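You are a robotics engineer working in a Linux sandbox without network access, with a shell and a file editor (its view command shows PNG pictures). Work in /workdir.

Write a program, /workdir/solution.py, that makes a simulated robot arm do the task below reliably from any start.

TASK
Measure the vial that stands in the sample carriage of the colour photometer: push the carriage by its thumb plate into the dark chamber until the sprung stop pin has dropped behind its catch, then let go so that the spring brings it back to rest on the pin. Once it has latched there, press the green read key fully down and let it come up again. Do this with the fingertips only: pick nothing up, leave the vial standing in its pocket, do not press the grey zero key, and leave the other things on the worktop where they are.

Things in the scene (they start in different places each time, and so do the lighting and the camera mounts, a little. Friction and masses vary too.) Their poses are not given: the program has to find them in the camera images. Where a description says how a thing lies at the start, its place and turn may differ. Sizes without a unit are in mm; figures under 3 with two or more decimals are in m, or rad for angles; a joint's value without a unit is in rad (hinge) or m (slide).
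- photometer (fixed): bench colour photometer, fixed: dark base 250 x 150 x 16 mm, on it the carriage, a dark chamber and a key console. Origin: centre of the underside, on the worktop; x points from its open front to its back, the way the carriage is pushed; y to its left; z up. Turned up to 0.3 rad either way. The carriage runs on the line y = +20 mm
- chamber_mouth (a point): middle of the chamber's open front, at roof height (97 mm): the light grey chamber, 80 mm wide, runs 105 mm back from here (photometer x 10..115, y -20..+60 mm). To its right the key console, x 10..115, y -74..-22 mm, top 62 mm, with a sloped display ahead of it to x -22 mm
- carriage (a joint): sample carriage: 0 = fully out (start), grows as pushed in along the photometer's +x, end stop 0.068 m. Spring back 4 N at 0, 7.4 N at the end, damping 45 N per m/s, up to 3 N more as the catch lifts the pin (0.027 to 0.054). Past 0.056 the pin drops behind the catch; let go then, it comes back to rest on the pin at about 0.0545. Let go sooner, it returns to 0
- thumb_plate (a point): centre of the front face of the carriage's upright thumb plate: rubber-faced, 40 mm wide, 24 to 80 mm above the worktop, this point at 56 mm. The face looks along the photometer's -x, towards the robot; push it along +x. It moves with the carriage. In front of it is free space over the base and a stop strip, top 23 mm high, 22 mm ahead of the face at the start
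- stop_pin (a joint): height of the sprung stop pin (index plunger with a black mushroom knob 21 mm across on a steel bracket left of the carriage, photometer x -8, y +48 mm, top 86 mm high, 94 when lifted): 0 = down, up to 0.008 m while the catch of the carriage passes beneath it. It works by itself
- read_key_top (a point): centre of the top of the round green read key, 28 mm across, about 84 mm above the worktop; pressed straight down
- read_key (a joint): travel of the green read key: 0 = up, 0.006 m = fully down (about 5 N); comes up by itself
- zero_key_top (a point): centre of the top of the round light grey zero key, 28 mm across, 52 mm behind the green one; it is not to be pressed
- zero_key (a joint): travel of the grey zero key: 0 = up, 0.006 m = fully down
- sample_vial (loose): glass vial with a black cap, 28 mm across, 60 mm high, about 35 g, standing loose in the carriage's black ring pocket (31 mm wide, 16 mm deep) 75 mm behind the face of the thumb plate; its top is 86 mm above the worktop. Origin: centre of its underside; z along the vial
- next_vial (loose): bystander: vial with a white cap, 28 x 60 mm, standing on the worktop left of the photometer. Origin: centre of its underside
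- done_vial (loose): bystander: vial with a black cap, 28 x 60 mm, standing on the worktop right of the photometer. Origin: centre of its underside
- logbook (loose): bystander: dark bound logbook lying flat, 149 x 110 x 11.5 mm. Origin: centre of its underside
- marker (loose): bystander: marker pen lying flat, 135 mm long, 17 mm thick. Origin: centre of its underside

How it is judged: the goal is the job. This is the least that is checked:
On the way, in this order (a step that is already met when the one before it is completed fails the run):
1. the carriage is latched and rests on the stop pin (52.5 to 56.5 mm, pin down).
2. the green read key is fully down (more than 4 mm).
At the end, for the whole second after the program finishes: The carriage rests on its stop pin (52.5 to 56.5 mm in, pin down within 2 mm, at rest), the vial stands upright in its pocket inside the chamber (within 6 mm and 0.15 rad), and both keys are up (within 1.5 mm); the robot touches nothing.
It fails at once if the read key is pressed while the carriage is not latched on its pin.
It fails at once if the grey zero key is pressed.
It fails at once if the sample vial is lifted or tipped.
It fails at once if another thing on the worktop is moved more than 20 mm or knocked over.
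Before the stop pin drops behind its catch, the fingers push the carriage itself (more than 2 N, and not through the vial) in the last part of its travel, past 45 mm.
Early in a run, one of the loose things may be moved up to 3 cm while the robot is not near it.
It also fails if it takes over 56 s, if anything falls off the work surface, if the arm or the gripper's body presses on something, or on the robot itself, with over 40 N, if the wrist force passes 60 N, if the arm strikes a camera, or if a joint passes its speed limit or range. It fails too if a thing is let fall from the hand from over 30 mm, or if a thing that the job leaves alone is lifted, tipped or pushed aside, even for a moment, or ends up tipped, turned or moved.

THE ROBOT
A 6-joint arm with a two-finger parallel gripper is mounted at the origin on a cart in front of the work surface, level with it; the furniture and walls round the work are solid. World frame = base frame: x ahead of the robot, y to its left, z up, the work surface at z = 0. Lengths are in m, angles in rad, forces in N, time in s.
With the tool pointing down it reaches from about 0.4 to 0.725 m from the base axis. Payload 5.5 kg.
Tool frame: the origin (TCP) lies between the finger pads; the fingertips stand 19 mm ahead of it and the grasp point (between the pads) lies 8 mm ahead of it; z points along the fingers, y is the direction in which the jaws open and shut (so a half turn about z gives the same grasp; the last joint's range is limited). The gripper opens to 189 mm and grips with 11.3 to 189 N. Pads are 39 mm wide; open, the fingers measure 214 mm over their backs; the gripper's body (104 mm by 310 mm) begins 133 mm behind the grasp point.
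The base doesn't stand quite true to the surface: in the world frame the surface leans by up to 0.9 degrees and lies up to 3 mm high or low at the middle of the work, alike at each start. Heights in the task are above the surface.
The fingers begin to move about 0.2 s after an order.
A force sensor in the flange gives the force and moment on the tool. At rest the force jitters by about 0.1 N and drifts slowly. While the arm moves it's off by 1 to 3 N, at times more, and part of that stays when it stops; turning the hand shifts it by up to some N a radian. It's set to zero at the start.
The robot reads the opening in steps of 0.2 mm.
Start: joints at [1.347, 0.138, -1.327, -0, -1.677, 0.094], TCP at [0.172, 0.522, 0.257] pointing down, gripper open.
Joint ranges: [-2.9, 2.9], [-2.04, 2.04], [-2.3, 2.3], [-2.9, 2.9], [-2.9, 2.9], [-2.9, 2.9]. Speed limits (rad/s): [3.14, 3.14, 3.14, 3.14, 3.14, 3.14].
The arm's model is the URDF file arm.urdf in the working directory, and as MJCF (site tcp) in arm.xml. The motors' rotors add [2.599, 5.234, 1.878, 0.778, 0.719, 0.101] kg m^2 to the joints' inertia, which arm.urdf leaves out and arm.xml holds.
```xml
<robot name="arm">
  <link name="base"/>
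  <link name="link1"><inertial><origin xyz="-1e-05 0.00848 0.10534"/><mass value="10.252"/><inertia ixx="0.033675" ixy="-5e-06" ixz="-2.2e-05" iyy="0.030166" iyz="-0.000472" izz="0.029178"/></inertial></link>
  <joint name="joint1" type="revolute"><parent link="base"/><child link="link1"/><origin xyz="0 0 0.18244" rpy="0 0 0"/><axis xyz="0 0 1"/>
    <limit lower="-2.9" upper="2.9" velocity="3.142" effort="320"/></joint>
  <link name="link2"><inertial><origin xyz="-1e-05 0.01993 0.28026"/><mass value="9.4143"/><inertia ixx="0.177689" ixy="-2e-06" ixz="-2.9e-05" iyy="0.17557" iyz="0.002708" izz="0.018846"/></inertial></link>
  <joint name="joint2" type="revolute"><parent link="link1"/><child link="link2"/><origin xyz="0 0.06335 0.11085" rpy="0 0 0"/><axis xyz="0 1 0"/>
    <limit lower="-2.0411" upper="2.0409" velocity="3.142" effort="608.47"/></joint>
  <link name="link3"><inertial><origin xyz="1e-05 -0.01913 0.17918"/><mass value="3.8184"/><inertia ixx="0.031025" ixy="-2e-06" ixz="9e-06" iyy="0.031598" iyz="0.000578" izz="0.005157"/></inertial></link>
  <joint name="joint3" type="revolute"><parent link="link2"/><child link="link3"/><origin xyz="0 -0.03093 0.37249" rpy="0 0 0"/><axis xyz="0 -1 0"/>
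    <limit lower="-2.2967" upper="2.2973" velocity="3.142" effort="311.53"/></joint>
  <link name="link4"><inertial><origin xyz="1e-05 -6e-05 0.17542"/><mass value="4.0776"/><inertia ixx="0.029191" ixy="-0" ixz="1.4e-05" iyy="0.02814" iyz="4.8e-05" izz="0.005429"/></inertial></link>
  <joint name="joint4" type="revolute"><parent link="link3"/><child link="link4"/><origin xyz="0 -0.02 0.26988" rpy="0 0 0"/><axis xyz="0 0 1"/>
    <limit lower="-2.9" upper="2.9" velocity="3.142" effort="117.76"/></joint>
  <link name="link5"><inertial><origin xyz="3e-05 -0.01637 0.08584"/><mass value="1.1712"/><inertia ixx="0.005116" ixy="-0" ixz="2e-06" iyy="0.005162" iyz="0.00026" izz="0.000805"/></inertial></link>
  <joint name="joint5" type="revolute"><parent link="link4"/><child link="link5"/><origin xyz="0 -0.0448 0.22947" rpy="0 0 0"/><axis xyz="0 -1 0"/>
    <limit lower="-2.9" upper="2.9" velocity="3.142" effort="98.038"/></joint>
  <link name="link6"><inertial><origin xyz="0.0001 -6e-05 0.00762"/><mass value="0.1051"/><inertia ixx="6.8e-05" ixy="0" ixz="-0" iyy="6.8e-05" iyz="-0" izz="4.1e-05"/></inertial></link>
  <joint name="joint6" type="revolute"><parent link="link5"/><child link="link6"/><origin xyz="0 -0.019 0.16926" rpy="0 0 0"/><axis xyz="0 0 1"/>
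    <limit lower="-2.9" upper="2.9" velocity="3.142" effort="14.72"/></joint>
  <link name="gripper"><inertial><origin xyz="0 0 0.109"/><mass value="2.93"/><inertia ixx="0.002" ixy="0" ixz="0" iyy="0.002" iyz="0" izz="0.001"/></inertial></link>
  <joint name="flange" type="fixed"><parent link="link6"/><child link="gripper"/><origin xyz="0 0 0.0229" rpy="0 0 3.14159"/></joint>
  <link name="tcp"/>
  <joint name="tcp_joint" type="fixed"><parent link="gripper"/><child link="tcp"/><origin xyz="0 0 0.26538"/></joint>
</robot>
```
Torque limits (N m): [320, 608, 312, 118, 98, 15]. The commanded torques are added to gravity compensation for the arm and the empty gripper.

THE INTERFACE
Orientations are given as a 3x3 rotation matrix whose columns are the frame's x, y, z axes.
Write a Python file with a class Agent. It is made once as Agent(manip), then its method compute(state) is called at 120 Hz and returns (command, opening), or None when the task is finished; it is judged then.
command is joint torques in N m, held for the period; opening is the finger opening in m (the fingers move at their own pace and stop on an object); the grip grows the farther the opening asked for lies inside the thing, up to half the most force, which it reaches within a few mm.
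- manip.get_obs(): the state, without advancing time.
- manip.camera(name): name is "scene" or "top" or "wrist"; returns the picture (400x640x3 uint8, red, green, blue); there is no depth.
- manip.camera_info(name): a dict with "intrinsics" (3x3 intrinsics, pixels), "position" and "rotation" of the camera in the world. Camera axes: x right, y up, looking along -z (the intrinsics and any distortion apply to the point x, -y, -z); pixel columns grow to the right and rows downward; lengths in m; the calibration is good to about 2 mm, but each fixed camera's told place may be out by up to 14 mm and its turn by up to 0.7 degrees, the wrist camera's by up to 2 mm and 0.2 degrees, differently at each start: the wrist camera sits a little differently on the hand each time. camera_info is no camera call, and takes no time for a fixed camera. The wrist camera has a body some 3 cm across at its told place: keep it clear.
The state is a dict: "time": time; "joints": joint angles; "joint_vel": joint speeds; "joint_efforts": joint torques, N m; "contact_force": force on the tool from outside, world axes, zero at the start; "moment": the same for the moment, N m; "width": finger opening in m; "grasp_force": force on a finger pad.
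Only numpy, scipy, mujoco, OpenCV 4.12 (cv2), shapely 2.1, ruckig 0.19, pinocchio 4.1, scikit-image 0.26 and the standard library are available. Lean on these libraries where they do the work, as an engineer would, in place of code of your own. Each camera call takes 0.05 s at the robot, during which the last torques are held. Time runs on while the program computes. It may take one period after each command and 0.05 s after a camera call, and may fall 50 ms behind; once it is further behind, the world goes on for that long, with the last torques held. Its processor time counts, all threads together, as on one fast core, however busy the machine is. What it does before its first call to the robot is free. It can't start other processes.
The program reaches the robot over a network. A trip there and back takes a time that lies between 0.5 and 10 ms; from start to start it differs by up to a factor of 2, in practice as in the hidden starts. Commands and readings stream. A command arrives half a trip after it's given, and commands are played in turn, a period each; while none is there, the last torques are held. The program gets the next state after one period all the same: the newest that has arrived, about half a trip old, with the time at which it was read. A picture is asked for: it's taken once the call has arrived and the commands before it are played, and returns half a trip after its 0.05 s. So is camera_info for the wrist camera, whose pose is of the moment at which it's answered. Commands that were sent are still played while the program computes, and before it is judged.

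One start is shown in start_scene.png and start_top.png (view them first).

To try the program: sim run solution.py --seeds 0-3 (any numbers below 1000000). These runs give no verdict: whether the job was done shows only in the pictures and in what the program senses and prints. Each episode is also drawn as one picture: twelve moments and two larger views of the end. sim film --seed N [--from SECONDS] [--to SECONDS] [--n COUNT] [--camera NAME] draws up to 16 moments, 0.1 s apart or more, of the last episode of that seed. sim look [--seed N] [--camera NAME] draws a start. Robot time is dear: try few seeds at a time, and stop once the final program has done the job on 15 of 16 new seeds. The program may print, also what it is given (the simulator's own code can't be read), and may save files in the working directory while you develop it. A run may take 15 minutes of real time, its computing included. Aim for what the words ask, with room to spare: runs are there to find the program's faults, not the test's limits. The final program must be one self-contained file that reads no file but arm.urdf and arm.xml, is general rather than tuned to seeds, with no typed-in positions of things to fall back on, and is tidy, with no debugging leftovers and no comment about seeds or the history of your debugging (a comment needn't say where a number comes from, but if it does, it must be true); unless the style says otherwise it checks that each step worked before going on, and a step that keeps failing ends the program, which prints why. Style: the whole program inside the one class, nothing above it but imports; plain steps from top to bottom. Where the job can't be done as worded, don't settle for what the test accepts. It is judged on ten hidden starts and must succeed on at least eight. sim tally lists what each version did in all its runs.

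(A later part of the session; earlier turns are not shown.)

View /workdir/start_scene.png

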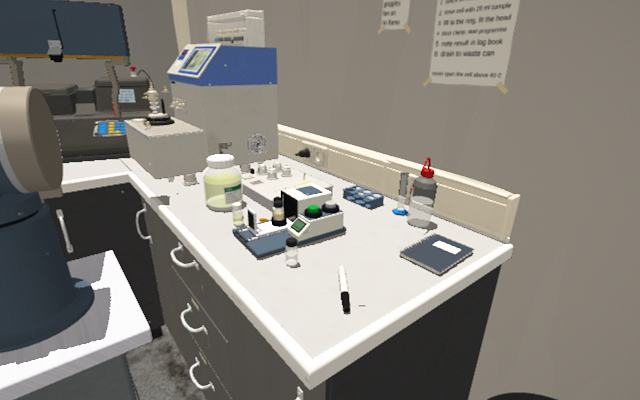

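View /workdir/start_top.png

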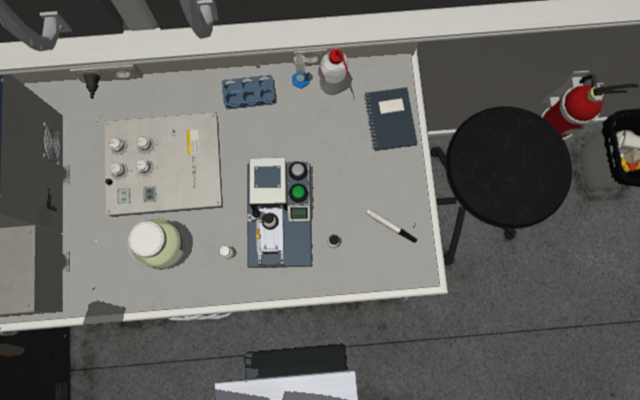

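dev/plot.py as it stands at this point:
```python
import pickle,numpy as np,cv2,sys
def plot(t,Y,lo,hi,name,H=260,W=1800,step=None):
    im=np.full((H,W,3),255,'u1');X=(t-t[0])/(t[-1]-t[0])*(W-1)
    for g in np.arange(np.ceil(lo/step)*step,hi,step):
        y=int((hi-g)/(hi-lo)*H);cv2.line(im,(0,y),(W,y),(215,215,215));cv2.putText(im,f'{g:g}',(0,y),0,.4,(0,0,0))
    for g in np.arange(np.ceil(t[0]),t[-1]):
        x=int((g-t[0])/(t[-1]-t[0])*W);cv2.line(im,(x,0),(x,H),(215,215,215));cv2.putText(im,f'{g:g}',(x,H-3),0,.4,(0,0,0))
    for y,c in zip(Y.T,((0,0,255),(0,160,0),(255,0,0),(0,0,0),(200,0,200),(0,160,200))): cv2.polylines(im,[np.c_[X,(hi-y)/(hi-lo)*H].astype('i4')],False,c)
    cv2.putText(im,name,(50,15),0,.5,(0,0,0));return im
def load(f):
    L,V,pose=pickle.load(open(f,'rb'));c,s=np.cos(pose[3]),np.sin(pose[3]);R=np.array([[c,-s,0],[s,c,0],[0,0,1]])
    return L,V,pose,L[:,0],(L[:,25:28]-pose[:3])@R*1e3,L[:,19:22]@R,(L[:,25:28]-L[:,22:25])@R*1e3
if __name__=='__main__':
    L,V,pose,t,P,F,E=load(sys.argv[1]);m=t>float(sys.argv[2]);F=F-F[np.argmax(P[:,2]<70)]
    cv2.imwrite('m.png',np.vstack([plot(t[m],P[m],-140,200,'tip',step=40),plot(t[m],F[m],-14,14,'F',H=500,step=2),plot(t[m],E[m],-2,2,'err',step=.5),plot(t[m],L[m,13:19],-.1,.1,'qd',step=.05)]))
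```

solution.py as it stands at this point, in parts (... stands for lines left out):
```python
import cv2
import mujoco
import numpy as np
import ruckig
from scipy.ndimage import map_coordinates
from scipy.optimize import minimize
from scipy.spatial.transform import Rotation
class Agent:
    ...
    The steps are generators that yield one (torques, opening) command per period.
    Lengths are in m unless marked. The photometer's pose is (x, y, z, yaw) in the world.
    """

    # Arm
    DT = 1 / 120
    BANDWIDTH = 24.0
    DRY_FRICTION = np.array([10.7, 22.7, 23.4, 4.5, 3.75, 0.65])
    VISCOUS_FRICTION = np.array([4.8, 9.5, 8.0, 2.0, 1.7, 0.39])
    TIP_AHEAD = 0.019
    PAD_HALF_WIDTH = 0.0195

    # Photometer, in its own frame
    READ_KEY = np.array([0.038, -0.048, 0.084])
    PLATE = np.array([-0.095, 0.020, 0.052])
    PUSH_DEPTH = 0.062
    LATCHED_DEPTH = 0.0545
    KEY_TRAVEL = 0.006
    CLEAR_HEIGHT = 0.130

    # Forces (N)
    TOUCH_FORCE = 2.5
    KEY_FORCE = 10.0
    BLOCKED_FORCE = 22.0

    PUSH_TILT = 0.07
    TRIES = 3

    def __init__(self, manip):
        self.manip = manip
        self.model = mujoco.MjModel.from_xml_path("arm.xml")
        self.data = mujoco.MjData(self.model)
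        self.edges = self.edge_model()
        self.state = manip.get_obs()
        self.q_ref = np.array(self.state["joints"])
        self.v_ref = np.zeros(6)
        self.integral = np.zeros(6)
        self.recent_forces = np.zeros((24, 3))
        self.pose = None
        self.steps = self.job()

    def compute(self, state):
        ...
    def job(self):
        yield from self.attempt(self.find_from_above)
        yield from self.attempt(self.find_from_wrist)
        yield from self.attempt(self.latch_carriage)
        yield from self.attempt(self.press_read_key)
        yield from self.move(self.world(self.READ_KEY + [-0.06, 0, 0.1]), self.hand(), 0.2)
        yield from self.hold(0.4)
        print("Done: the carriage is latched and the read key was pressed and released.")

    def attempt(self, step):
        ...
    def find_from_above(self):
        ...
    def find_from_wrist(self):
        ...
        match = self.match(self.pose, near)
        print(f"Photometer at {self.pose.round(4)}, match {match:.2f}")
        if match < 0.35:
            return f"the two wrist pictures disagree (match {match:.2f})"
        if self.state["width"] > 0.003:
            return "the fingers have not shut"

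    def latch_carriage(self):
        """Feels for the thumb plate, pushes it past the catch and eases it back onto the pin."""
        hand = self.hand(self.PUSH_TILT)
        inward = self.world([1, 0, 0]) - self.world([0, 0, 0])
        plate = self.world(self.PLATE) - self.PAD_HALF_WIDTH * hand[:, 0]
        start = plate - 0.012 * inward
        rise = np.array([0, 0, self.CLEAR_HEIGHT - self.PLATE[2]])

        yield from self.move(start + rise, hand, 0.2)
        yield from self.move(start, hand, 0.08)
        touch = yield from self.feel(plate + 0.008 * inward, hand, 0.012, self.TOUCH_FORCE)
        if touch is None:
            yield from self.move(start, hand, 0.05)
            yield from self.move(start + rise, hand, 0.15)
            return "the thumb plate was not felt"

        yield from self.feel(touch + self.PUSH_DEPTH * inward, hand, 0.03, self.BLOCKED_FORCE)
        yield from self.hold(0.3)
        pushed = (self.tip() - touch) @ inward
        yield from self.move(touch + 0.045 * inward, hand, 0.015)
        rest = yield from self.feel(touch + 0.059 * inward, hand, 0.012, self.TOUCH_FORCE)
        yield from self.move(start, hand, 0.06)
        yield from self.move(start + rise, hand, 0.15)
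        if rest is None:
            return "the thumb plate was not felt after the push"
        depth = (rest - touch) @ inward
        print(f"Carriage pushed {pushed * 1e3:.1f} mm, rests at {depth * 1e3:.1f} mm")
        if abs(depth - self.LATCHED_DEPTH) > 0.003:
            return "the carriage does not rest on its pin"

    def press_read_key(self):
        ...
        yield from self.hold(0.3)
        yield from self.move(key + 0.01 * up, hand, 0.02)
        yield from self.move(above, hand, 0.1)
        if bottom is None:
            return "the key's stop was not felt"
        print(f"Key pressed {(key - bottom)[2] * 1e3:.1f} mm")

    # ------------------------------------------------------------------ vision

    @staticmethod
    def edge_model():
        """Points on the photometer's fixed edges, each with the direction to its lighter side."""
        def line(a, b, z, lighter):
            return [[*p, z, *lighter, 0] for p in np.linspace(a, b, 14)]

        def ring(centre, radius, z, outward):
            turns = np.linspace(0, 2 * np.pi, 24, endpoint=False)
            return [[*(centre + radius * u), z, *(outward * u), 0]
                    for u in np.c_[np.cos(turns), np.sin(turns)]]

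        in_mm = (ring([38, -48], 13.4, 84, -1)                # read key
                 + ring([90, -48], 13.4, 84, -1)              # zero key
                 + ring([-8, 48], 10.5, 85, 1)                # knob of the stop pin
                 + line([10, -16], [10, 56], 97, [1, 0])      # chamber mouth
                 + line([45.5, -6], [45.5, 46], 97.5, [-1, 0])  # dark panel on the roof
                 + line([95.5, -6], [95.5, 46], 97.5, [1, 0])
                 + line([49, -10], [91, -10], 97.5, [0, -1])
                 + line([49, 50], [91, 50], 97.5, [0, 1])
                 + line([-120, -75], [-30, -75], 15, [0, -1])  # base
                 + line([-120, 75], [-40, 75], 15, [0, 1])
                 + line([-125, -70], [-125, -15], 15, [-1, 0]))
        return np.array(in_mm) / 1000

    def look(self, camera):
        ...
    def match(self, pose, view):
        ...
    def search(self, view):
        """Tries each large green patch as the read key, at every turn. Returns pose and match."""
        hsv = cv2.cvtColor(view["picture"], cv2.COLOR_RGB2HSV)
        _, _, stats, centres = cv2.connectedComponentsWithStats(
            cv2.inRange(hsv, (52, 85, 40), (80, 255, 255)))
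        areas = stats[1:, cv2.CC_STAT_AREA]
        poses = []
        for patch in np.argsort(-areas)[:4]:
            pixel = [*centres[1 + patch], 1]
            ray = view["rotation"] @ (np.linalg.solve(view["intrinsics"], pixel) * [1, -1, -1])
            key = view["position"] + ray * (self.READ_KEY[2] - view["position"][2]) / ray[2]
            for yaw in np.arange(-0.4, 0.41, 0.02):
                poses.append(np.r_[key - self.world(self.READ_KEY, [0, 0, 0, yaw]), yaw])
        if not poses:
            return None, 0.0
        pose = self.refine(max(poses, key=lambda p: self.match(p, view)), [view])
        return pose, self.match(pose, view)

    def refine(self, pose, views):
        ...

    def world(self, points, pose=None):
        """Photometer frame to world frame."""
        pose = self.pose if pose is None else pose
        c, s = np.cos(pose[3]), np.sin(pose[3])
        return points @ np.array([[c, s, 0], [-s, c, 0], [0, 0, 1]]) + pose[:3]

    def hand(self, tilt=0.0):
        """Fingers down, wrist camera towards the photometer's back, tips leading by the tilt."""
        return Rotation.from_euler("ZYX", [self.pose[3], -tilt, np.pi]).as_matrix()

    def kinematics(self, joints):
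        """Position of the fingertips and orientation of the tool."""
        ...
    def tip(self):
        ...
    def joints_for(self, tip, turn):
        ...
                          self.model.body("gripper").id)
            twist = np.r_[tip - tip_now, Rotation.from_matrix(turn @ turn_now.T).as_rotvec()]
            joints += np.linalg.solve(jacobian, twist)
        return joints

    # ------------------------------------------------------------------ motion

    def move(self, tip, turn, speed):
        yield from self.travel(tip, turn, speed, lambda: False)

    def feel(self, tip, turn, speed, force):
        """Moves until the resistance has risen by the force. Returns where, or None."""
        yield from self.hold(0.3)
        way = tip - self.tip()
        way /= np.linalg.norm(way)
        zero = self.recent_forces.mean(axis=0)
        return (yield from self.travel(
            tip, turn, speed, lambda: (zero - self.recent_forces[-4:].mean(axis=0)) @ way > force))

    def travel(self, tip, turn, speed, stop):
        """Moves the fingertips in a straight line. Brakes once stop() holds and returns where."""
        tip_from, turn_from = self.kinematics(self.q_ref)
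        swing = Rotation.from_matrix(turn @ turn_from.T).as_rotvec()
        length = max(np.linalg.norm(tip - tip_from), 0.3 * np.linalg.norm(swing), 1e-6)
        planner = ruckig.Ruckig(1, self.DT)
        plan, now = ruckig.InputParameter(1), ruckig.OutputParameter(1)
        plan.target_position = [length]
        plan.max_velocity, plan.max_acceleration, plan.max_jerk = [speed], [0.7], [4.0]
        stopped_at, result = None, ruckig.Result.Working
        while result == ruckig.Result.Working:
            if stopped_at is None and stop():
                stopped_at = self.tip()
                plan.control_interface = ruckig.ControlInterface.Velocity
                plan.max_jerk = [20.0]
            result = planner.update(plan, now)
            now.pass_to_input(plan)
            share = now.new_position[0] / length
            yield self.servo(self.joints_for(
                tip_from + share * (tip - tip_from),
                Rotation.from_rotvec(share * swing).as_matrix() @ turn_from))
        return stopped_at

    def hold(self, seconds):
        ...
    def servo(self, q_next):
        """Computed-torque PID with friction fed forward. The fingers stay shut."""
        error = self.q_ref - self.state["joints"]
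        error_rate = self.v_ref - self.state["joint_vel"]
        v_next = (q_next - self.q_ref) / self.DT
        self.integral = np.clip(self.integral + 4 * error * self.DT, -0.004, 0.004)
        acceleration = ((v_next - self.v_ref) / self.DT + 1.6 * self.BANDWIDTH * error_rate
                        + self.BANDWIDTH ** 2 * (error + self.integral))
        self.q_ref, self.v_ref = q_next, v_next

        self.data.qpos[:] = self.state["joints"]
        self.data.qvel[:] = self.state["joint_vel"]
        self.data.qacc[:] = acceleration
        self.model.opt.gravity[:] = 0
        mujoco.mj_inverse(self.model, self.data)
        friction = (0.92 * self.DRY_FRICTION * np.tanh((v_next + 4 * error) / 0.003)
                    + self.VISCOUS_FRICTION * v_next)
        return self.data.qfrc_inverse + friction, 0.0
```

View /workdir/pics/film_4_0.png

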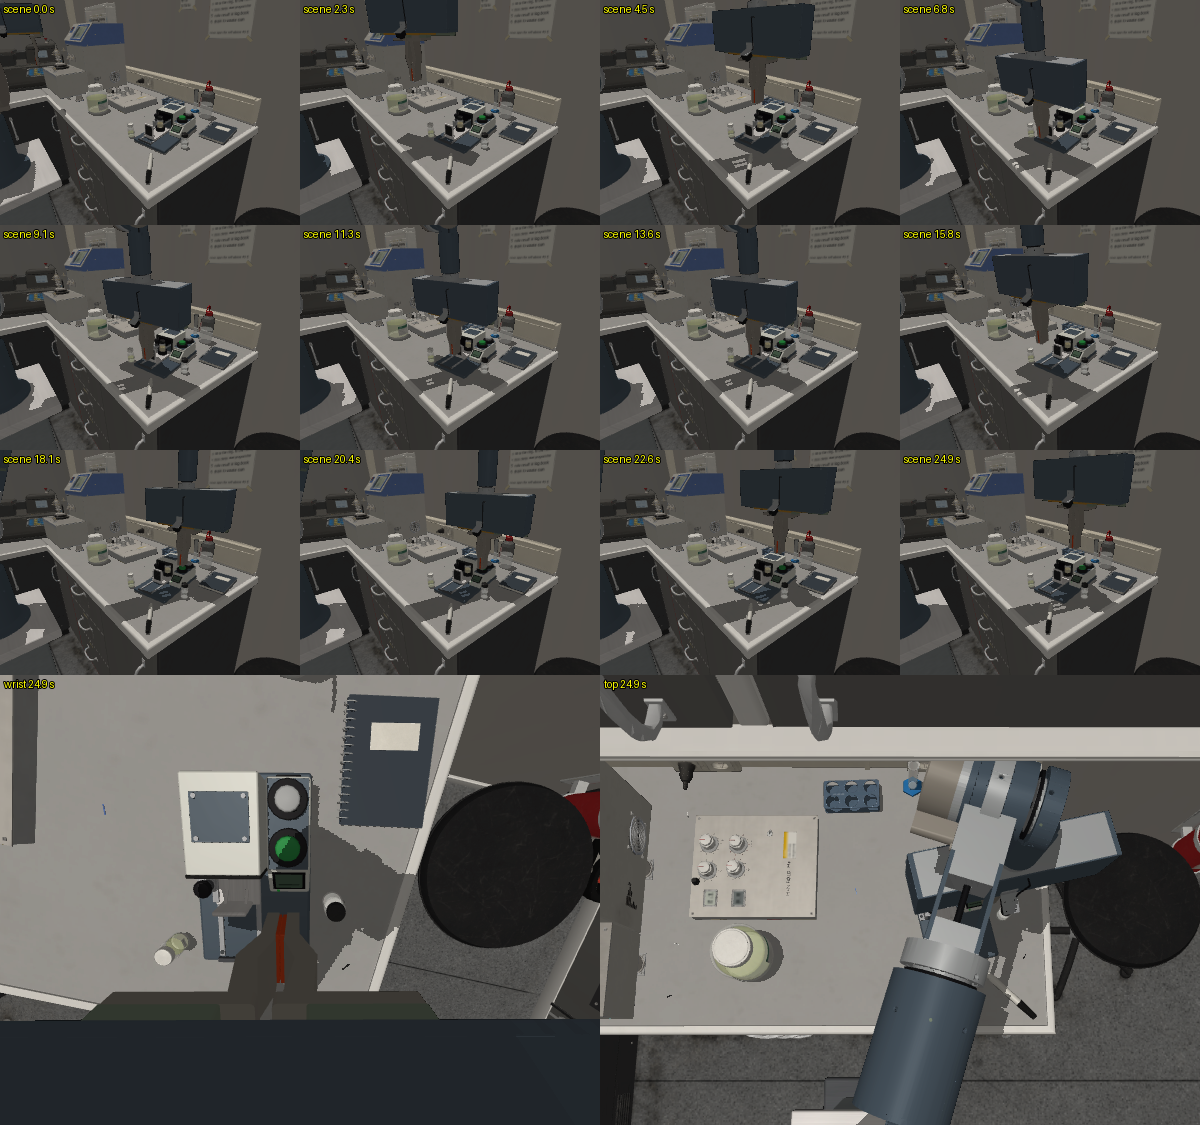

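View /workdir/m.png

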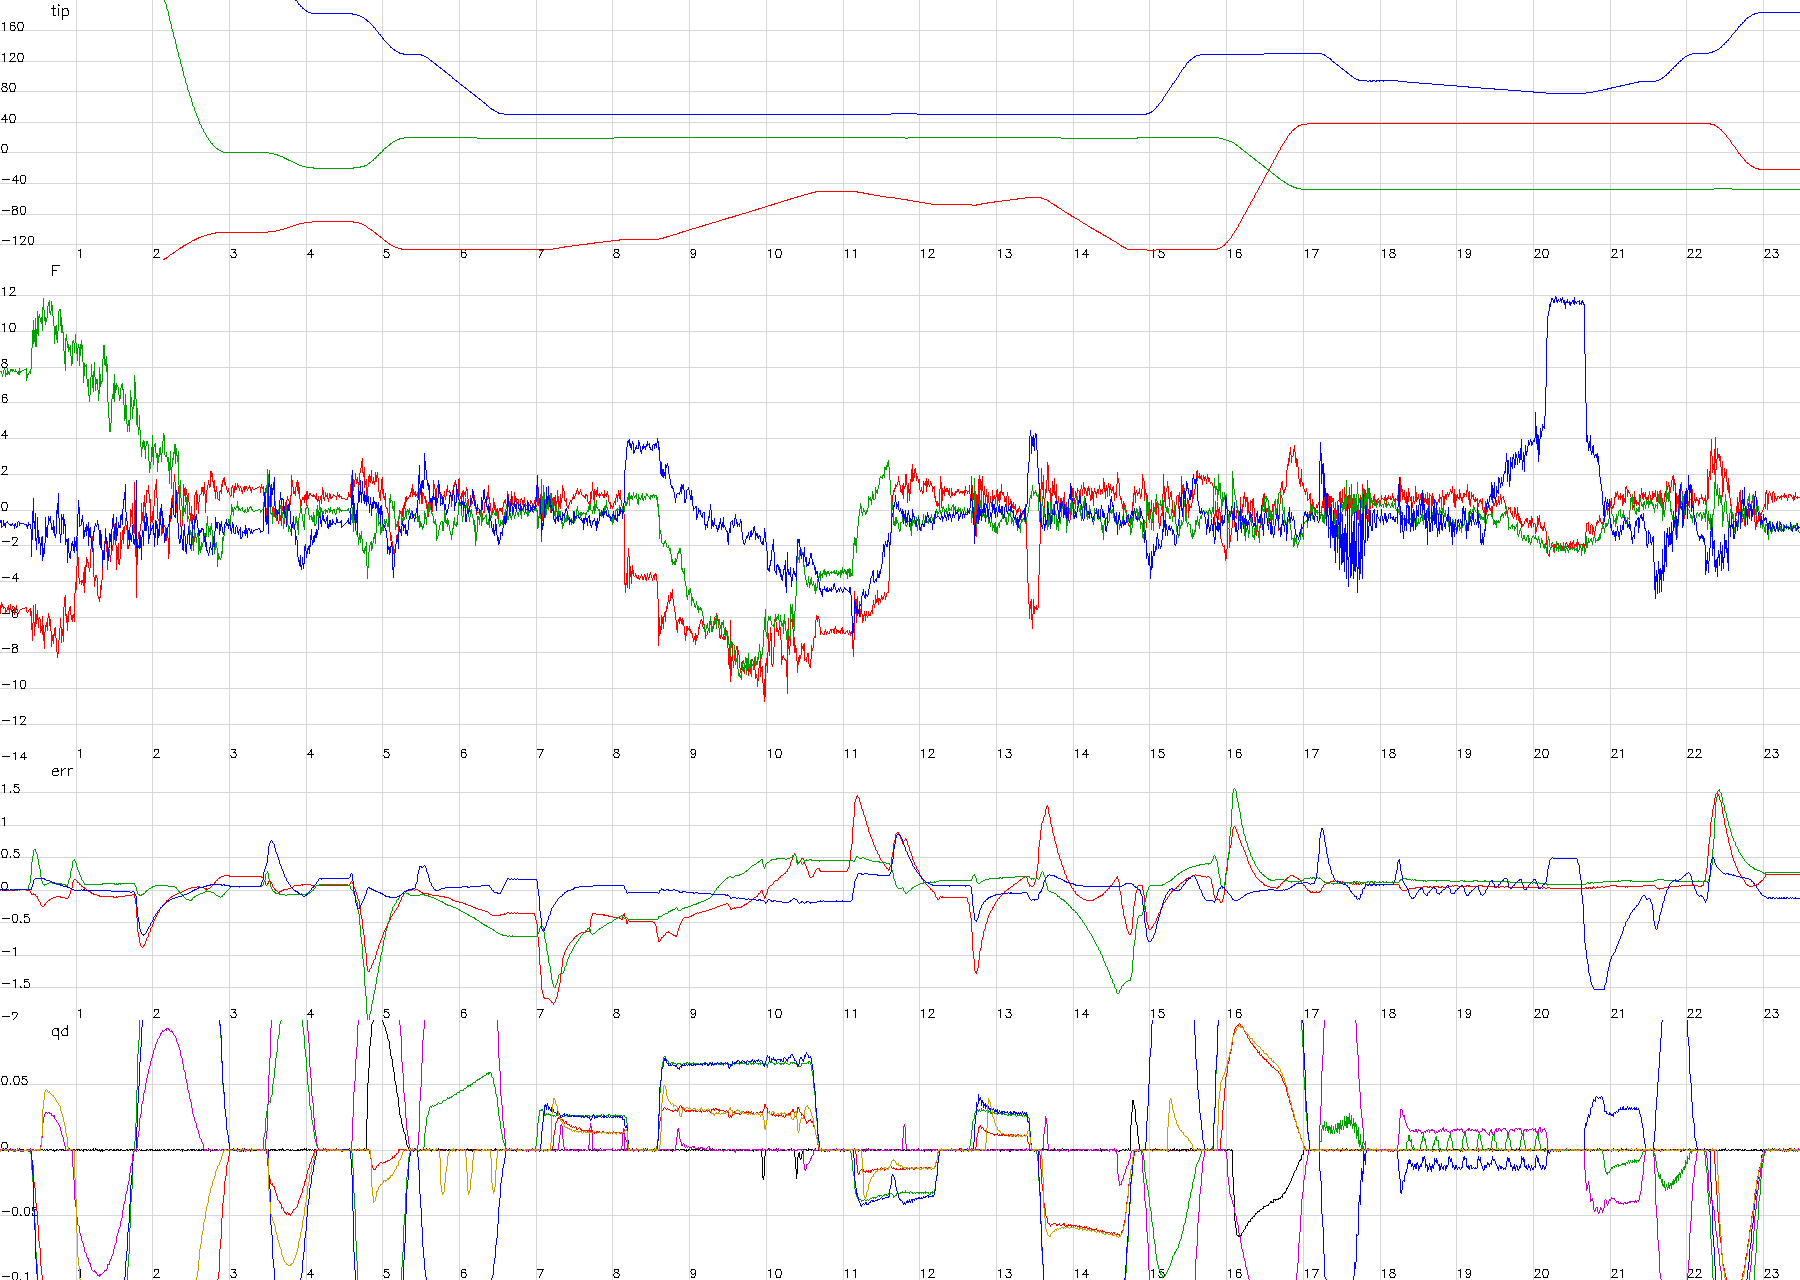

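```bash
cd /workdir; python - <<'E'
import pickle,numpy as np,mujoco
from scipy.signal import savgol_filter
np.set_printoptions(precision=3,suppress=True,linewidth=170)
mo=mujoco.MjModel.from_xml_path('arm.xml');d=mujoco.MjData(mo)
L=pickle.load(open('dev/r_574_-175.pkl','rb'))[0]
q=L[:,7:13];v=L[:,13:19];a=savgol_filter(v,7,2,deriv=1,delta=1/120,axis=0);e=L[:,28:34];r=[]
for i in range(len(L)):
    d.qpos[:]=q[i];d.qvel[:]=v[i];d.qacc[:]=a[i];mujoco.mj_inverse(mo,d);r.append(e[i]-d.qfrc_inverse)
r=np.array(r);free=(L[:,0]<8)|(L[:,0]>13.8)
for j in range(6):
    m=(abs(v[:,j])>.01)&free
    print(j,np.linalg.lstsq(np.c_[np.sign(v[m,j]),v[m,j],np.ones(m.sum())],r[m,j],rcond=None)[0],m.sum(),abs(L[:,7+j]-L[:,1+j]).max())
print(q.min(0),q.max(0))
i=np.searchsorted(L[:,0],17.5)
for k in range(i,i+16): print(L[k,0].round(3),v[k,[1,2,4]],r[k,[1,2,4]],L[k,21].round(1))
i=np.searchsorted(L[:,0],11.05)
for k in range(i,i+24,2): print(L[k,0].round(3),((L[k+1,1:7]-L[k,1:7])*120)[[1,2]],v[k,[1,2]],r[k,[1,2]])
print(L[np.where(np.diff(L[:,0])>.01)[0],0],np.diff(L[:,0])[np.diff(L[:,0])>.01])
E
```

```text
0 [11.025  4.772  0.602] 791 0.0027689548323903135
1 [23.681  7.262  0.141] 1317 0.0022137979718575007
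2 [23.423  8.079 -0.054] 1547 0.002151796773536052
3 [6.607 2.1   0.154] 177 0.005735517649442084
4 [3.764 1.609 0.058] 1313 0.0023999461122004018
5 [ 0.651  0.389 -0.   ] 853 0.0043129438095894645
[-0.318 -0.377 -1.922  0.    -1.724 -0.555] [ 1.347  0.449 -1.189  0.037 -1.227  0.105]
17.5 [ 0.018 -0.133  0.156] [ 25.913 -24.467   4.042] 1.4
17.508 [ 0.016 -0.131  0.156] [ 24.29  -23.559   4.062] -2.1
17.517 [ 0.023 -0.141  0.155] [ 26.411 -24.963   3.967] -2.0
17.525 [ 0.021 -0.138  0.157] [ 27.073 -25.224   3.987] 0.7
17.533 [ 0.016 -0.129  0.156] [ 24.725 -23.653   4.132] -1.4
17.542 [ 0.02  -0.134  0.155] [ 25.107 -24.094   4.019] -2.5
17.55 [ 0.026 -0.14   0.155] [ 27.365 -25.496   3.959] -0.2
17.558 [ 0.019 -0.131  0.156] [ 25.969 -24.516   4.078] 0.2
17.567 [ 0.017 -0.128  0.154] [ 24.239 -23.538   4.063] -2.9
17.575 [ 0.026 -0.137  0.154] [ 26.554 -24.951   3.925] -2.0
17.583 [ 0.025 -0.135  0.156] [ 27.473 -25.454   4.075] 1.3
17.592 [ 0.017 -0.125  0.155] [ 24.743 -23.839   4.172] -0.4
17.6 [ 0.022 -0.131  0.153] [ 25.047 -24.236   4.039] -3.3
17.608 [ 0.028 -0.136  0.152] [ 27.728 -25.756   4.021] -0.1
17.617 [ 0.021 -0.125  0.15 ] [ 26.519 -24.785   4.144] 1.1
17.625 [ 0.019 -0.119  0.147] [ 24.225 -23.609   4.11 ] -2.8
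11.05 [-0.002 -0.002] [-0.     0.001] [-4.829 12.491]
11.067 [-0.006 -0.007] [0. 0.] [-16.421  -1.739]
11.083 [-0.013 -0.014] [-0.001 -0.   ] [-25.519 -13.949]
11.1 [-0.021 -0.023] [-0.  0.] [-27.422 -16.264]
11.117 [-0.028 -0.03 ] [-0.005  0.001] [-28.182 -18.242]
11.133 [-0.032 -0.034] [-0.014 -0.   ] [-29.032 -18.325]
11.15 [-0.033 -0.036] [-0.022 -0.012] [-28.604 -17.635]
11.167 [-0.033 -0.036] [-0.033 -0.027] [-28.166 -17.733]
11.183 [-0.033 -0.036] [-0.035 -0.034] [-27.487 -18.293]
11.2 [-0.033 -0.036] [-0.038 -0.034] [-28.55 -17.92]
11.217 [-0.033 -0.036] [-0.038 -0.039] [-28.124 -18.25 ]
11.233 [-0.033 -0.036] [-0.038 -0.042] [-28.309 -18.094]
[0.275 3.317 4.467] [0.075 0.075 0.075]
```

```bash
cd /workdir; python - <<'E'
s=open('solution.py').read()
def rep(a,b):
    global s
    assert s.count(a)==1,a
    s=s.replace(a,b)
rep("23.4, 4.5, 3.75","23.4, 6.6, 3.75")
rep("    BLOCKED_FORCE = 22.0\n","    BLOCKED_FORCE = 18.0\n    COLLISION_FORCE = 30.0\n")
rep("        self.pose = None\n","        self.pose = None\n        self.plate_touch = None\n")
rep("""        yield from self.attempt(self.latch_carriage)
""","""        yield from self.attempt(self.touch_plate)
        yield from self.attempt(self.latch_carriage)
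""")
a=s.index("    def latch_carriage"); b=s.index("    # ------------------------------------------------------------------ vision")
s=s[:a]+'''    def touch_plate(self):
        """Lowers the fingertips in front of the thumb plate and feels for its face."""
        hand, inward = self.hand(self.PUSH_TILT), self.inward()
        plate = self.world(self.PLATE) - self.PAD_HALF_WIDTH * hand[:, 0]
        start = plate - 0.012 * inward
        yield from self.move(self.clear_above(start), hand, 0.2)
        yield from self.move(start, hand, 0.08)
        self.plate_touch = yield from self.feel(
            plate + 0.008 * inward, hand, 0.012, self.TOUCH_FORCE)
        if self.plate_touch is None or (plate - self.plate_touch) @ inward > 0.008:
            yield from self.move(start, hand, 0.04)
            yield from self.move(self.clear_above(start), hand, 0.15)
            return "the thumb plate was not felt where it was seen"

    def latch_carriage(self):
        """Pushes the carriage past the catch, eases it back and feels where it has stayed."""
        hand, inward, touch = self.hand(self.PUSH_TILT), self.inward(), self.plate_touch
        yield from self.feel(touch + self.PUSH_DEPTH * inward, hand, 0.03, self.BLOCKED_FORCE)
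        pushed = (self.tip() - touch) @ inward
        loaded = yield from self.force_at_rest()

        yield from self.move(touch + 0.045 * inward, hand, 0.015)
        relief = ((yield from self.force_at_rest()) - loaded) @ inward
        rest = yield from self.feel(touch + 0.06 * inward, hand, 0.012, self.TOUCH_FORCE)
        yield from self.move(touch + 0.035 * inward, hand, 0.04)
        if rest is None or relief < 3.5:
            return f"the carriage did not latch (pushed {pushed * 1e3:.1f} mm)"
        depth = (rest - touch) @ inward
        print(f"Carriage pushed {pushed * 1e3:.1f} mm, let go of {relief:.1f} N, "
              f"rests at {depth * 1e3:.1f} mm")
        if abs(depth - self.LATCHED_DEPTH) > 0.002:
            return "the carriage does not rest on its pin"

    def press_read_key(self):
        """Presses the key to its stop and checks that it follows the fingertips back up."""
        hand, key, up = self.hand(), self.world(self.READ_KEY), np.array([0, 0, 1.0])
        yield from self.move(self.clear_above(self.tip()), hand, 0.12)
        yield from self.move(self.clear_above(key), hand, 0.2)
        yield from self.move(key + 0.01 * up, hand, 0.06)
        bottom = yield from self.feel(key - 0.013 * up, hand, 0.008, self.KEY_FORCE)

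        yield from self.move(self.tip() + 0.002 * up, hand, 0.01)
        following = yield from self.force_at_rest()
        yield from self.move(key + 0.01 * up, hand, 0.02)
        spring = (following - (yield from self.force_at_rest())) @ up
        yield from self.move(self.clear_above(key), hand, 0.1)
        if bottom is None:
            return "the key's stop was not felt"
        depth = (key - bottom) @ up
        print(f"Key's stop felt {depth * 1e3:.1f} mm down, its spring came back with {spring:.1f} N")
        if abs(depth - self.KEY_TRAVEL) > 0.005 or spring < 1.0:
            return "the key did not go down and come up as it should"

'''+s[b:]
rep('''    def hand(self, tilt=0.0):''','''    def inward(self):
        """The way the carriage is pushed."""
        return np.array([np.cos(self.pose[3]), np.sin(self.pose[3]), 0])

    def clear_above(self, point):
        """The place over a point at which the fingertips clear the whole photometer."""
        return np.r_[point[:2], self.pose[2] + self.CLEAR_HEIGHT]

    def hand(self, tilt=0.0):''')
a=s.index("    def move(self"); b=s.index("    def travel(")
s=s[:a]+'''    def move(self, tip, turn, speed):
        """Moves the fingertips in a straight line; a collision ends the program."""
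        zero = self.force()
        hit = yield from self.travel(
            tip, turn, speed, lambda: np.linalg.norm(self.force() - zero) > self.COLLISION_FORCE)
        if hit is not None:
            raise RuntimeError(f"the hand ran into something at {hit.round(3)}")

    def feel(self, tip, turn, speed, force):
        """Moves until a resistance is met that lasts at rest. Returns where, or None."""
        way = tip - self.tip()
        way /= np.linalg.norm(way)
        zero = yield from self.force_at_rest()
        for _ in range(5):
            met = yield from self.travel(
                tip, turn, speed, lambda: (zero - self.force()) @ way > force)
            if met is None or (zero - (yield from self.force_at_rest())) @ way > 0.8 * force:
                return met
        return None

    def force(self):
        return self.recent_forces[-4:].mean(axis=0)

    def force_at_rest(self):
        yield from self.hold(0.35)
        return self.recent_forces.mean(axis=0)

'''+s[b:]
rep("        self.model.opt.gravity[:] = 0\n","")
rep("""        self.data = mujoco""","""        self.model.opt.gravity[:] = 0  # the robot compensates gravity itself
        self.data = mujoco""")
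rep("(52, 85, 40)","(52, 70, 35)");rep("[:4]:","[:5]:")
rep("""        def line(a, b, z, lighter):""","""        def line(a, b, z, lighter):""")
open('solution.py','w').write(s)
E
cat solution.py dev/wrap.txt > dev/t.py; sim run dev/t.py --seeds 1-4
```

```text
seed 1: ran (25.97 s)
  peaks (forces smoothed over 0.04 s; joint_speed as a share of its limit): {'wrist_N': 13.29, 'joint_speed': 0.31}
  printed:
      search [0.5736 0.0306 0.     0.2647] 0.65
      search [0.5845 0.0153 0.     0.2746] 0.67
    Photometer at [ 0.5853  0.0153 -0.0045  0.2746], match 0.75
    Carriage pushed 61.6 mm, let go of 7.6 N, rests at 54.5 mm
    Key's stop felt 5.3 mm down, its spring came back with 4.7 N
    Done: the carriage is latched and the read key was pressed and released.
    dev/r_585_15.pkl
seed 2: ran (25.97 s)
  peaks (forces smoothed over 0.04 s; joint_speed as a share of its limit): {'wrist_N': 12.41, 'joint_speed': 0.33}
  printed:
      search [ 0.56   -0.0637  0.     -0.2403] 0.6
      search [ 0.547  -0.0675  0.     -0.237 ] 0.8
    Photometer at [ 0.5473 -0.0676 -0.0036 -0.2365], match 0.81
    Carriage pushed 61.1 mm, let go of 7.8 N, rests at 54.5 mm
    Key's stop felt 4.6 mm down, its spring came back with 4.1 N
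    Done: the carriage is latched and the read key was pressed and released.
    dev/r_547_-68.pkl
seed 3: ran (26.27 s)
  peaks (forces smoothed over 0.04 s; joint_speed as a share of its limit): {'wrist_N': 12.21, 'joint_speed': 0.34}
  printed:
      search [ 0.5919 -0.1375  0.      0.0546] 0.57
      search [ 0.5917 -0.1272  0.      0.0571] 0.75
    Photometer at [ 0.5919 -0.1271 -0.002   0.0573], match 0.76
    Carriage pushed 62.0 mm, let go of 8.0 N, rests at 54.4 mm
    Key's stop felt 5.8 mm down, its spring came back with 5.0 N
    Done: the carriage is latched and the read key was pressed and released.
    dev/r_592_-127.pkl
seed 4: ran (25.77 s)
  peaks (forces smoothed over 0.04 s; joint_speed as a share of its limit): {'wrist_N': 11.89, 'joint_speed': 0.33}
  printed:
      search [ 0.5913 -0.1073  0.     -0.2577] 0.61
      search [ 0.6056 -0.1109  0.     -0.2419] 0.71
    Photometer at [ 0.6066 -0.1111 -0.0046 -0.2417], match 0.78
    Carriage pushed 61.9 mm, let go of 8.4 N, rests at 54.3 mm
    Key's stop felt 3.4 mm down, its spring came back with 4.9 N
    Done: the carriage is latched and the read key was pressed and released.
    dev/r_607_-111.pkl
seed 1 drawn, picture: /workdir/pics/film_8_1.png
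seed 2 drawn, picture: /workdir/pics/film_8_2.png
seed 3 drawn, picture: /workdir/pics/film_8_3.png
seed 4 drawn, picture: /workdir/pics/film_8_4.png
4 run
```

```bash
cd /workdir; cat > dev/key.py <<'E'
import sys;sys.path.insert(0,'dev')
from plot import *
rows=[]
for f in sys.argv[1:]:
    L,V,pose,t,P,F,E=load(f)
    k=np.where((P[:,0]>30)&(P[:,2]<93))[0];kb=k[np.argmin(P[k,2])];dn=k[k<=kb]
    z=P[dn,2]-P[kb,2];fz=F[dn,2]-F[dn,2][z>8.5].mean()
    print(f,'world z of stop %.1f'%(L[kb,27]*1e3),'xy',P[kb,:2].round(1),'Fz at mm above stop',[(h,round(float(fz[abs(z-h)<.4].mean()),1)) for h in (8,7,6,5,4,3,2,1)],'peak %.1f'%fz.max())
    m=(P[:,2]<56)&(P[:,0]<0);i0=np.argmax(m);G=F[m]-F[i0+60:i0+80].mean(0)
    print('    push: max |F| xyz',abs(G).max(0).round(1),'y range',P[m,1].min().round(1),P[m,1].max().round(1),'xmax',P[m,0].max().round(1),'q3 min',L[:,9].min().round(2),'max err',abs(E).max().round(1))
E
python dev/key.py dev/r_*.pkl; python dev/plot.py dev/r_607_-111.pkl 5; sim film --seed 4 --from 9 --to 22 --n 12 --camera wrist
```

View /workdir/m.png

View /workdir/pics/film_8_1.png

```text
dev/r_547_-68.pkl world z of stop 75.8 xy [ 38. -48.] Fz at mm above stop [(8, 0.0), (7, -0.4), (6, 0.8), (5, 1.9), (4, 2.4), (3, 2.6), (2, 3.3), (1, 3.7)] peak 10.5
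    push: max |F| xyz [11.   3.9  5.7] y range 19.2 20.5 xmax -51.7 q3 min -2.08 max err 1.5
dev/r_574_-175.pkl world z of stop 76.7 xy [ 38.  -47.9] Fz at mm above stop [(8, -0.2), (7, -0.2), (6, 0.8), (5, 1.8), (4, 2.8), (3, 3.5), (2, 3.9), (1, 4.4)] peak 12.4
    push: max |F| xyz [10.9  9.5  7.2] y range 18.4 20.2 xmax -50.6 q3 min -1.92 max err 2.0
dev/r_585_15.pkl world z of stop 74.1 xy [ 38.  -47.9] Fz at mm above stop [(8, -0.0), (7, -0.2), (6, 1.1), (5, 2.1), (4, 2.4), (3, 3.0), (2, 3.5), (1, 4.3)] peak 12.4
    push: max |F| xyz [ 9.9 10.4  8.6] y range 18.9 20.8 xmax -51.8 q3 min -2.01 max err 1.5
dev/r_592_-127.pkl world z of stop 76.1 xy [ 38.  -47.9] Fz at mm above stop [(8, 0.0), (7, 0.1), (6, 1.2), (5, 2.6), (4, 2.8), (3, 3.2), (2, 3.9), (1, 4.1)] peak 10.5
    push: max |F| xyz [11.1  9.5  7.3] y range 18.9 21.0 xmax -51.9 q3 min -1.95 max err 1.6
dev/r_607_-111.pkl world z of stop 76.0 xy [ 38. -48.] Fz at mm above stop [(8, -0.3), (7, 0.0), (6, 1.2), (5, 2.0), (4, 2.7), (3, 3.4), (2, 4.1), (1, 4.0)] peak 10.3
    push: max |F| xyz [10.7  3.1  6.8] y range 19.3 21.3 xmax -52.4 q3 min -1.92 max err 1.4
picture: /workdir/pics/part_0_4.png
```

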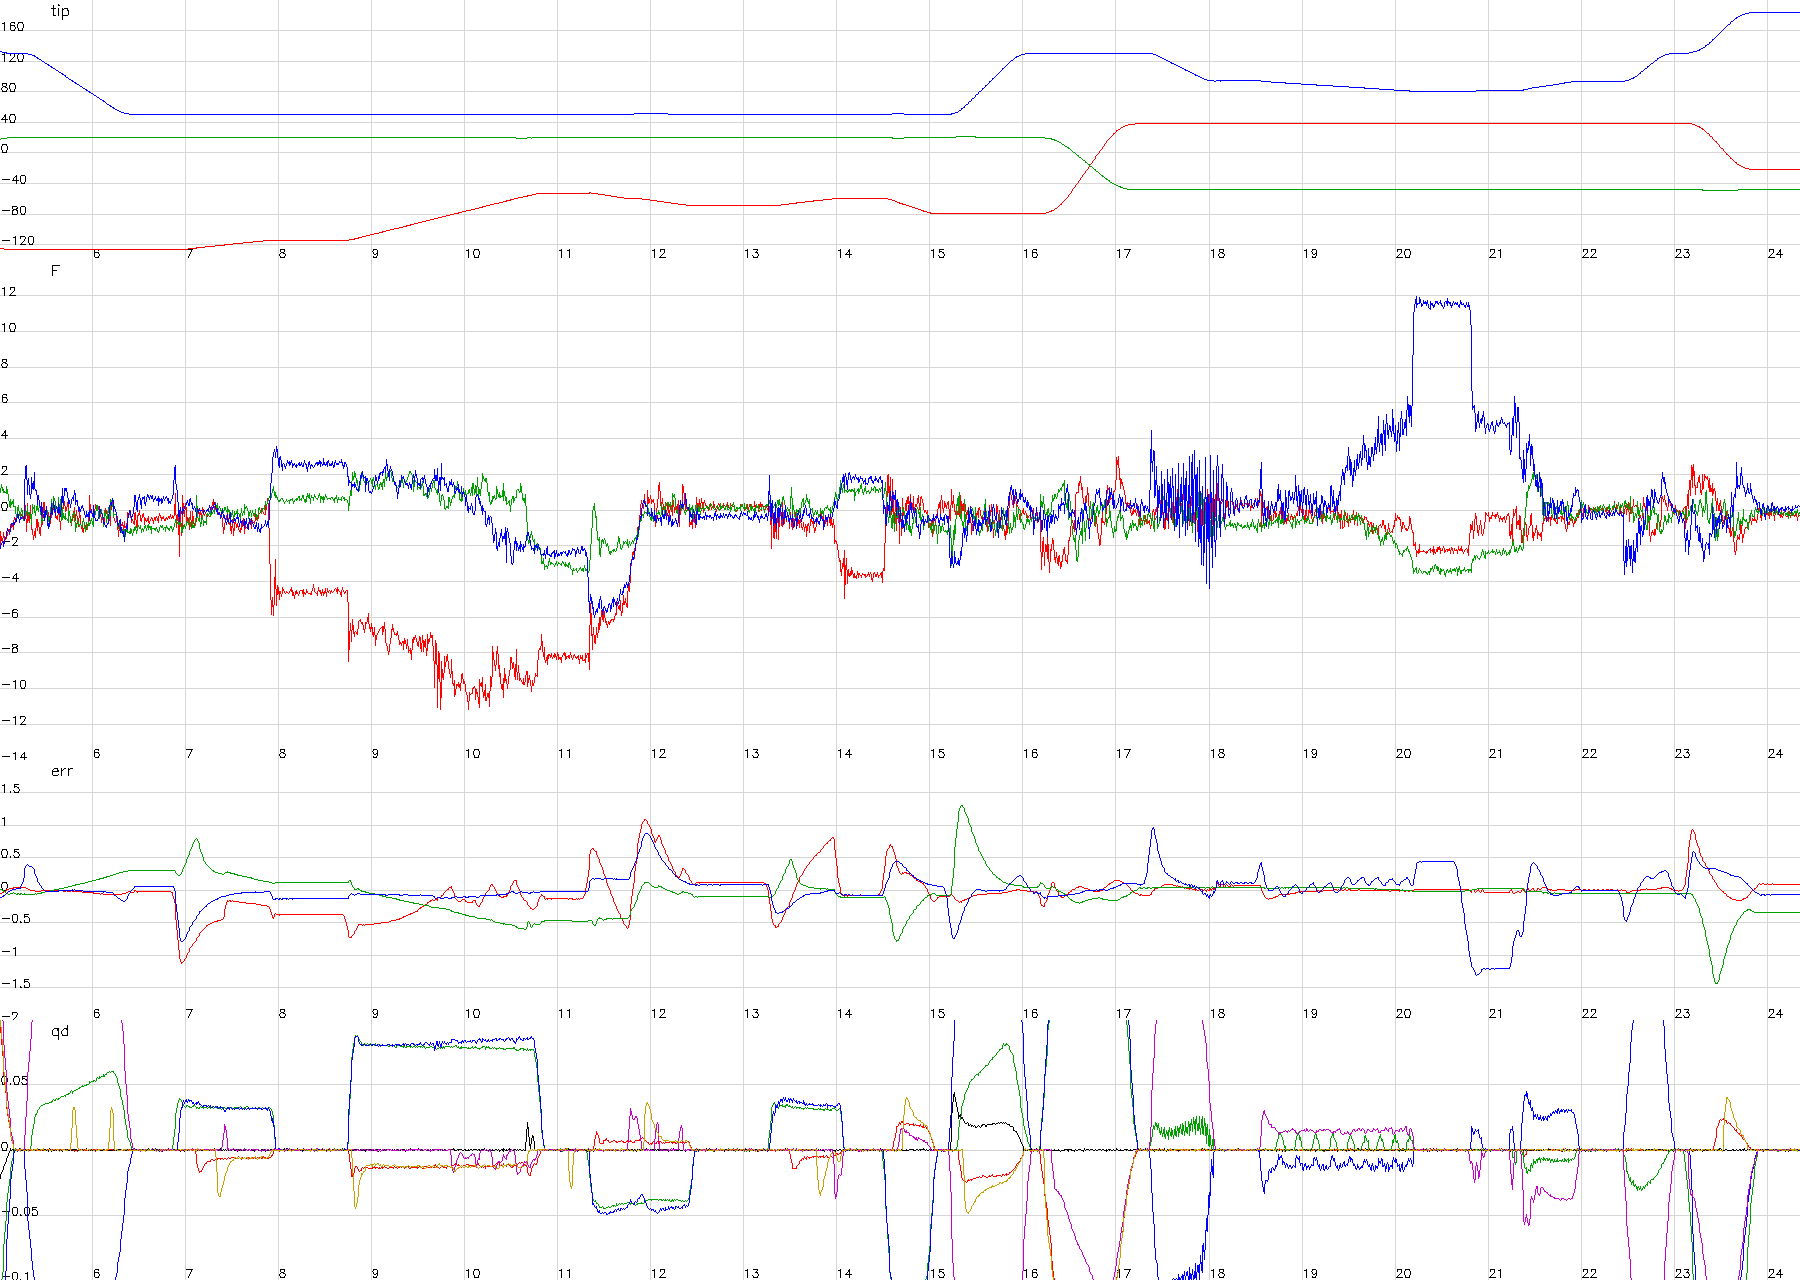

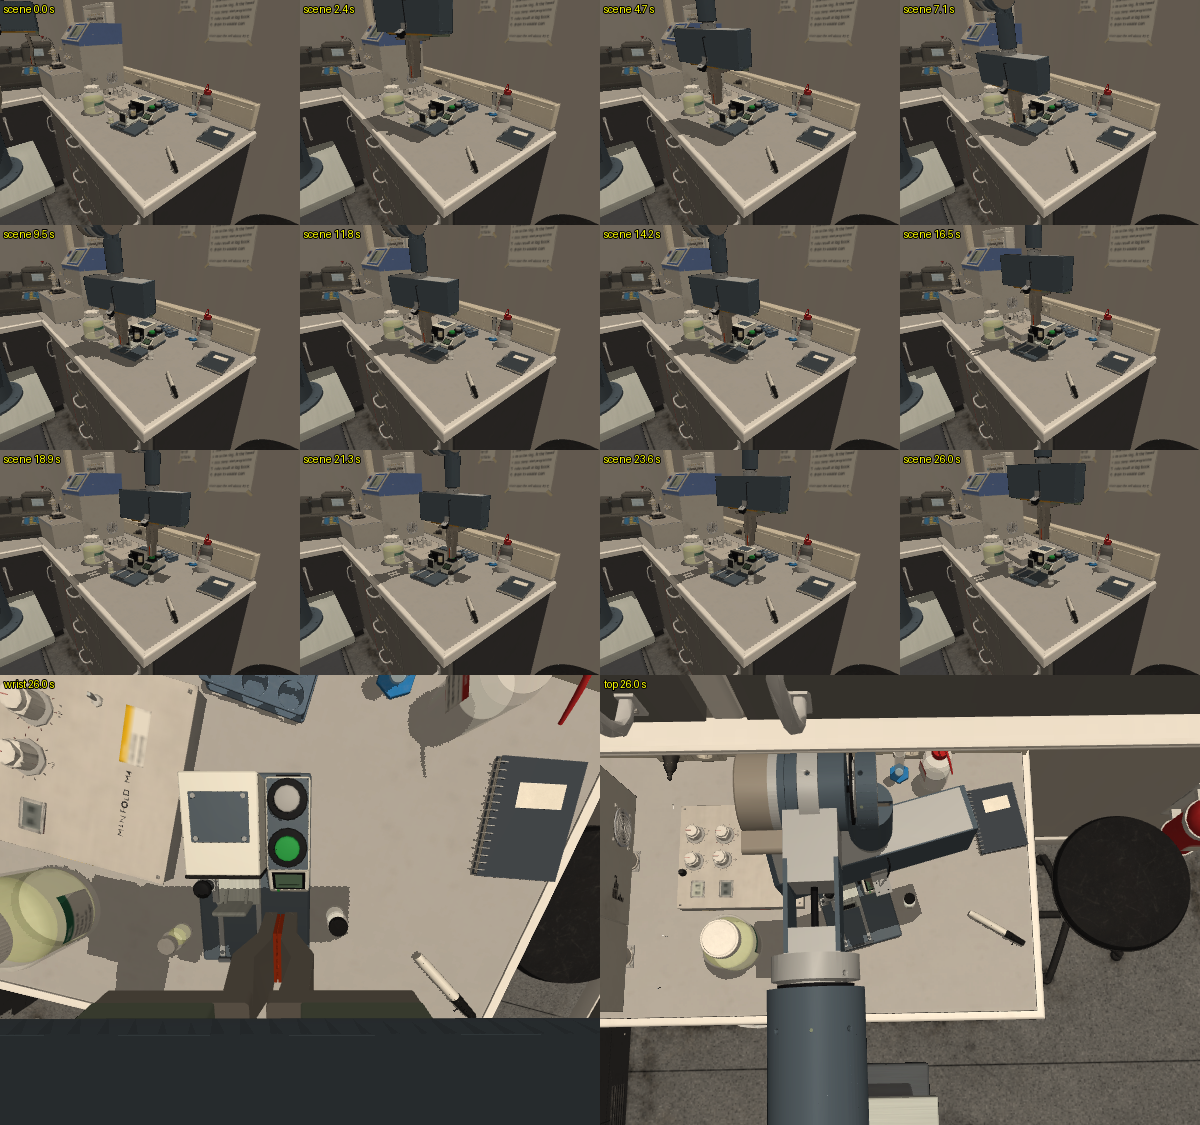

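```bash
cd /workdir; cat > dev/osc.py <<'E'
import sys;sys.path.insert(0,'dev')
from plot import *
from scipy.signal import butter,filtfilt
b,a=butter(2,15/60,'high')
for f in sys.argv[1:]:
    L,V,pose,t,P,F,E=load(f);h=filtfilt(b,a,F[:,2]);hv=filtfilt(b,a,L[:,13:19],axis=0)
    k=np.where((P[:,0]>37)&(P[:,2]<128)&(P[:,2]>95)&(np.gradient(P[:,2])<0))[0]
    fr=np.fft.rfftfreq(512,1/120)[np.argmax(abs(np.fft.rfft(h[k],512)))]
    print(f,'Hz %.1f'%fr,'rms N by third',[round(float(x.std()),2) for x in np.array_split(h[k],3)],'v',L[k,13:19].mean(0).round(3),'vib',hv[k].std(0).round(4))
E
python dev/osc.py dev/r_*.pkl
```

View /workdir/pics/part_0_4.png

```text
dev/r_547_-68.pkl Hz 35.4 rms N by third [0.41, 0.34, 0.2] v [ 0.     0.021 -0.092 -0.     0.114  0.   ] vib [0.0003 0.0007 0.0009 0.0003 0.0004 0.0003]
dev/r_574_-175.pkl Hz 34.2 rms N by third [0.93, 1.31, 1.53] v [-0.     0.018 -0.122  0.     0.141  0.   ] vib [0.0003 0.0032 0.0041 0.0003 0.0006 0.0003]
dev/r_585_15.pkl Hz 25.5 rms N by third [0.2, 0.22, 0.18] v [ 0.     0.018 -0.094 -0.     0.112  0.   ] vib [0.0003 0.0004 0.0004 0.0003 0.0004 0.0003]
dev/r_592_-127.pkl Hz 34.2 rms N by third [0.96, 1.35, 1.72] v [-0.     0.015 -0.097 -0.     0.113 -0.   ] vib [0.0003 0.0035 0.0045 0.0003 0.0007 0.0003]
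dev/r_607_-111.pkl Hz 34.5 rms N by third [1.05, 1.41, 2.04] v [-0.     0.016 -0.096  0.     0.112  0.   ] vib [0.0003 0.0041 0.0052 0.0003 0.0008 0.0004]
```

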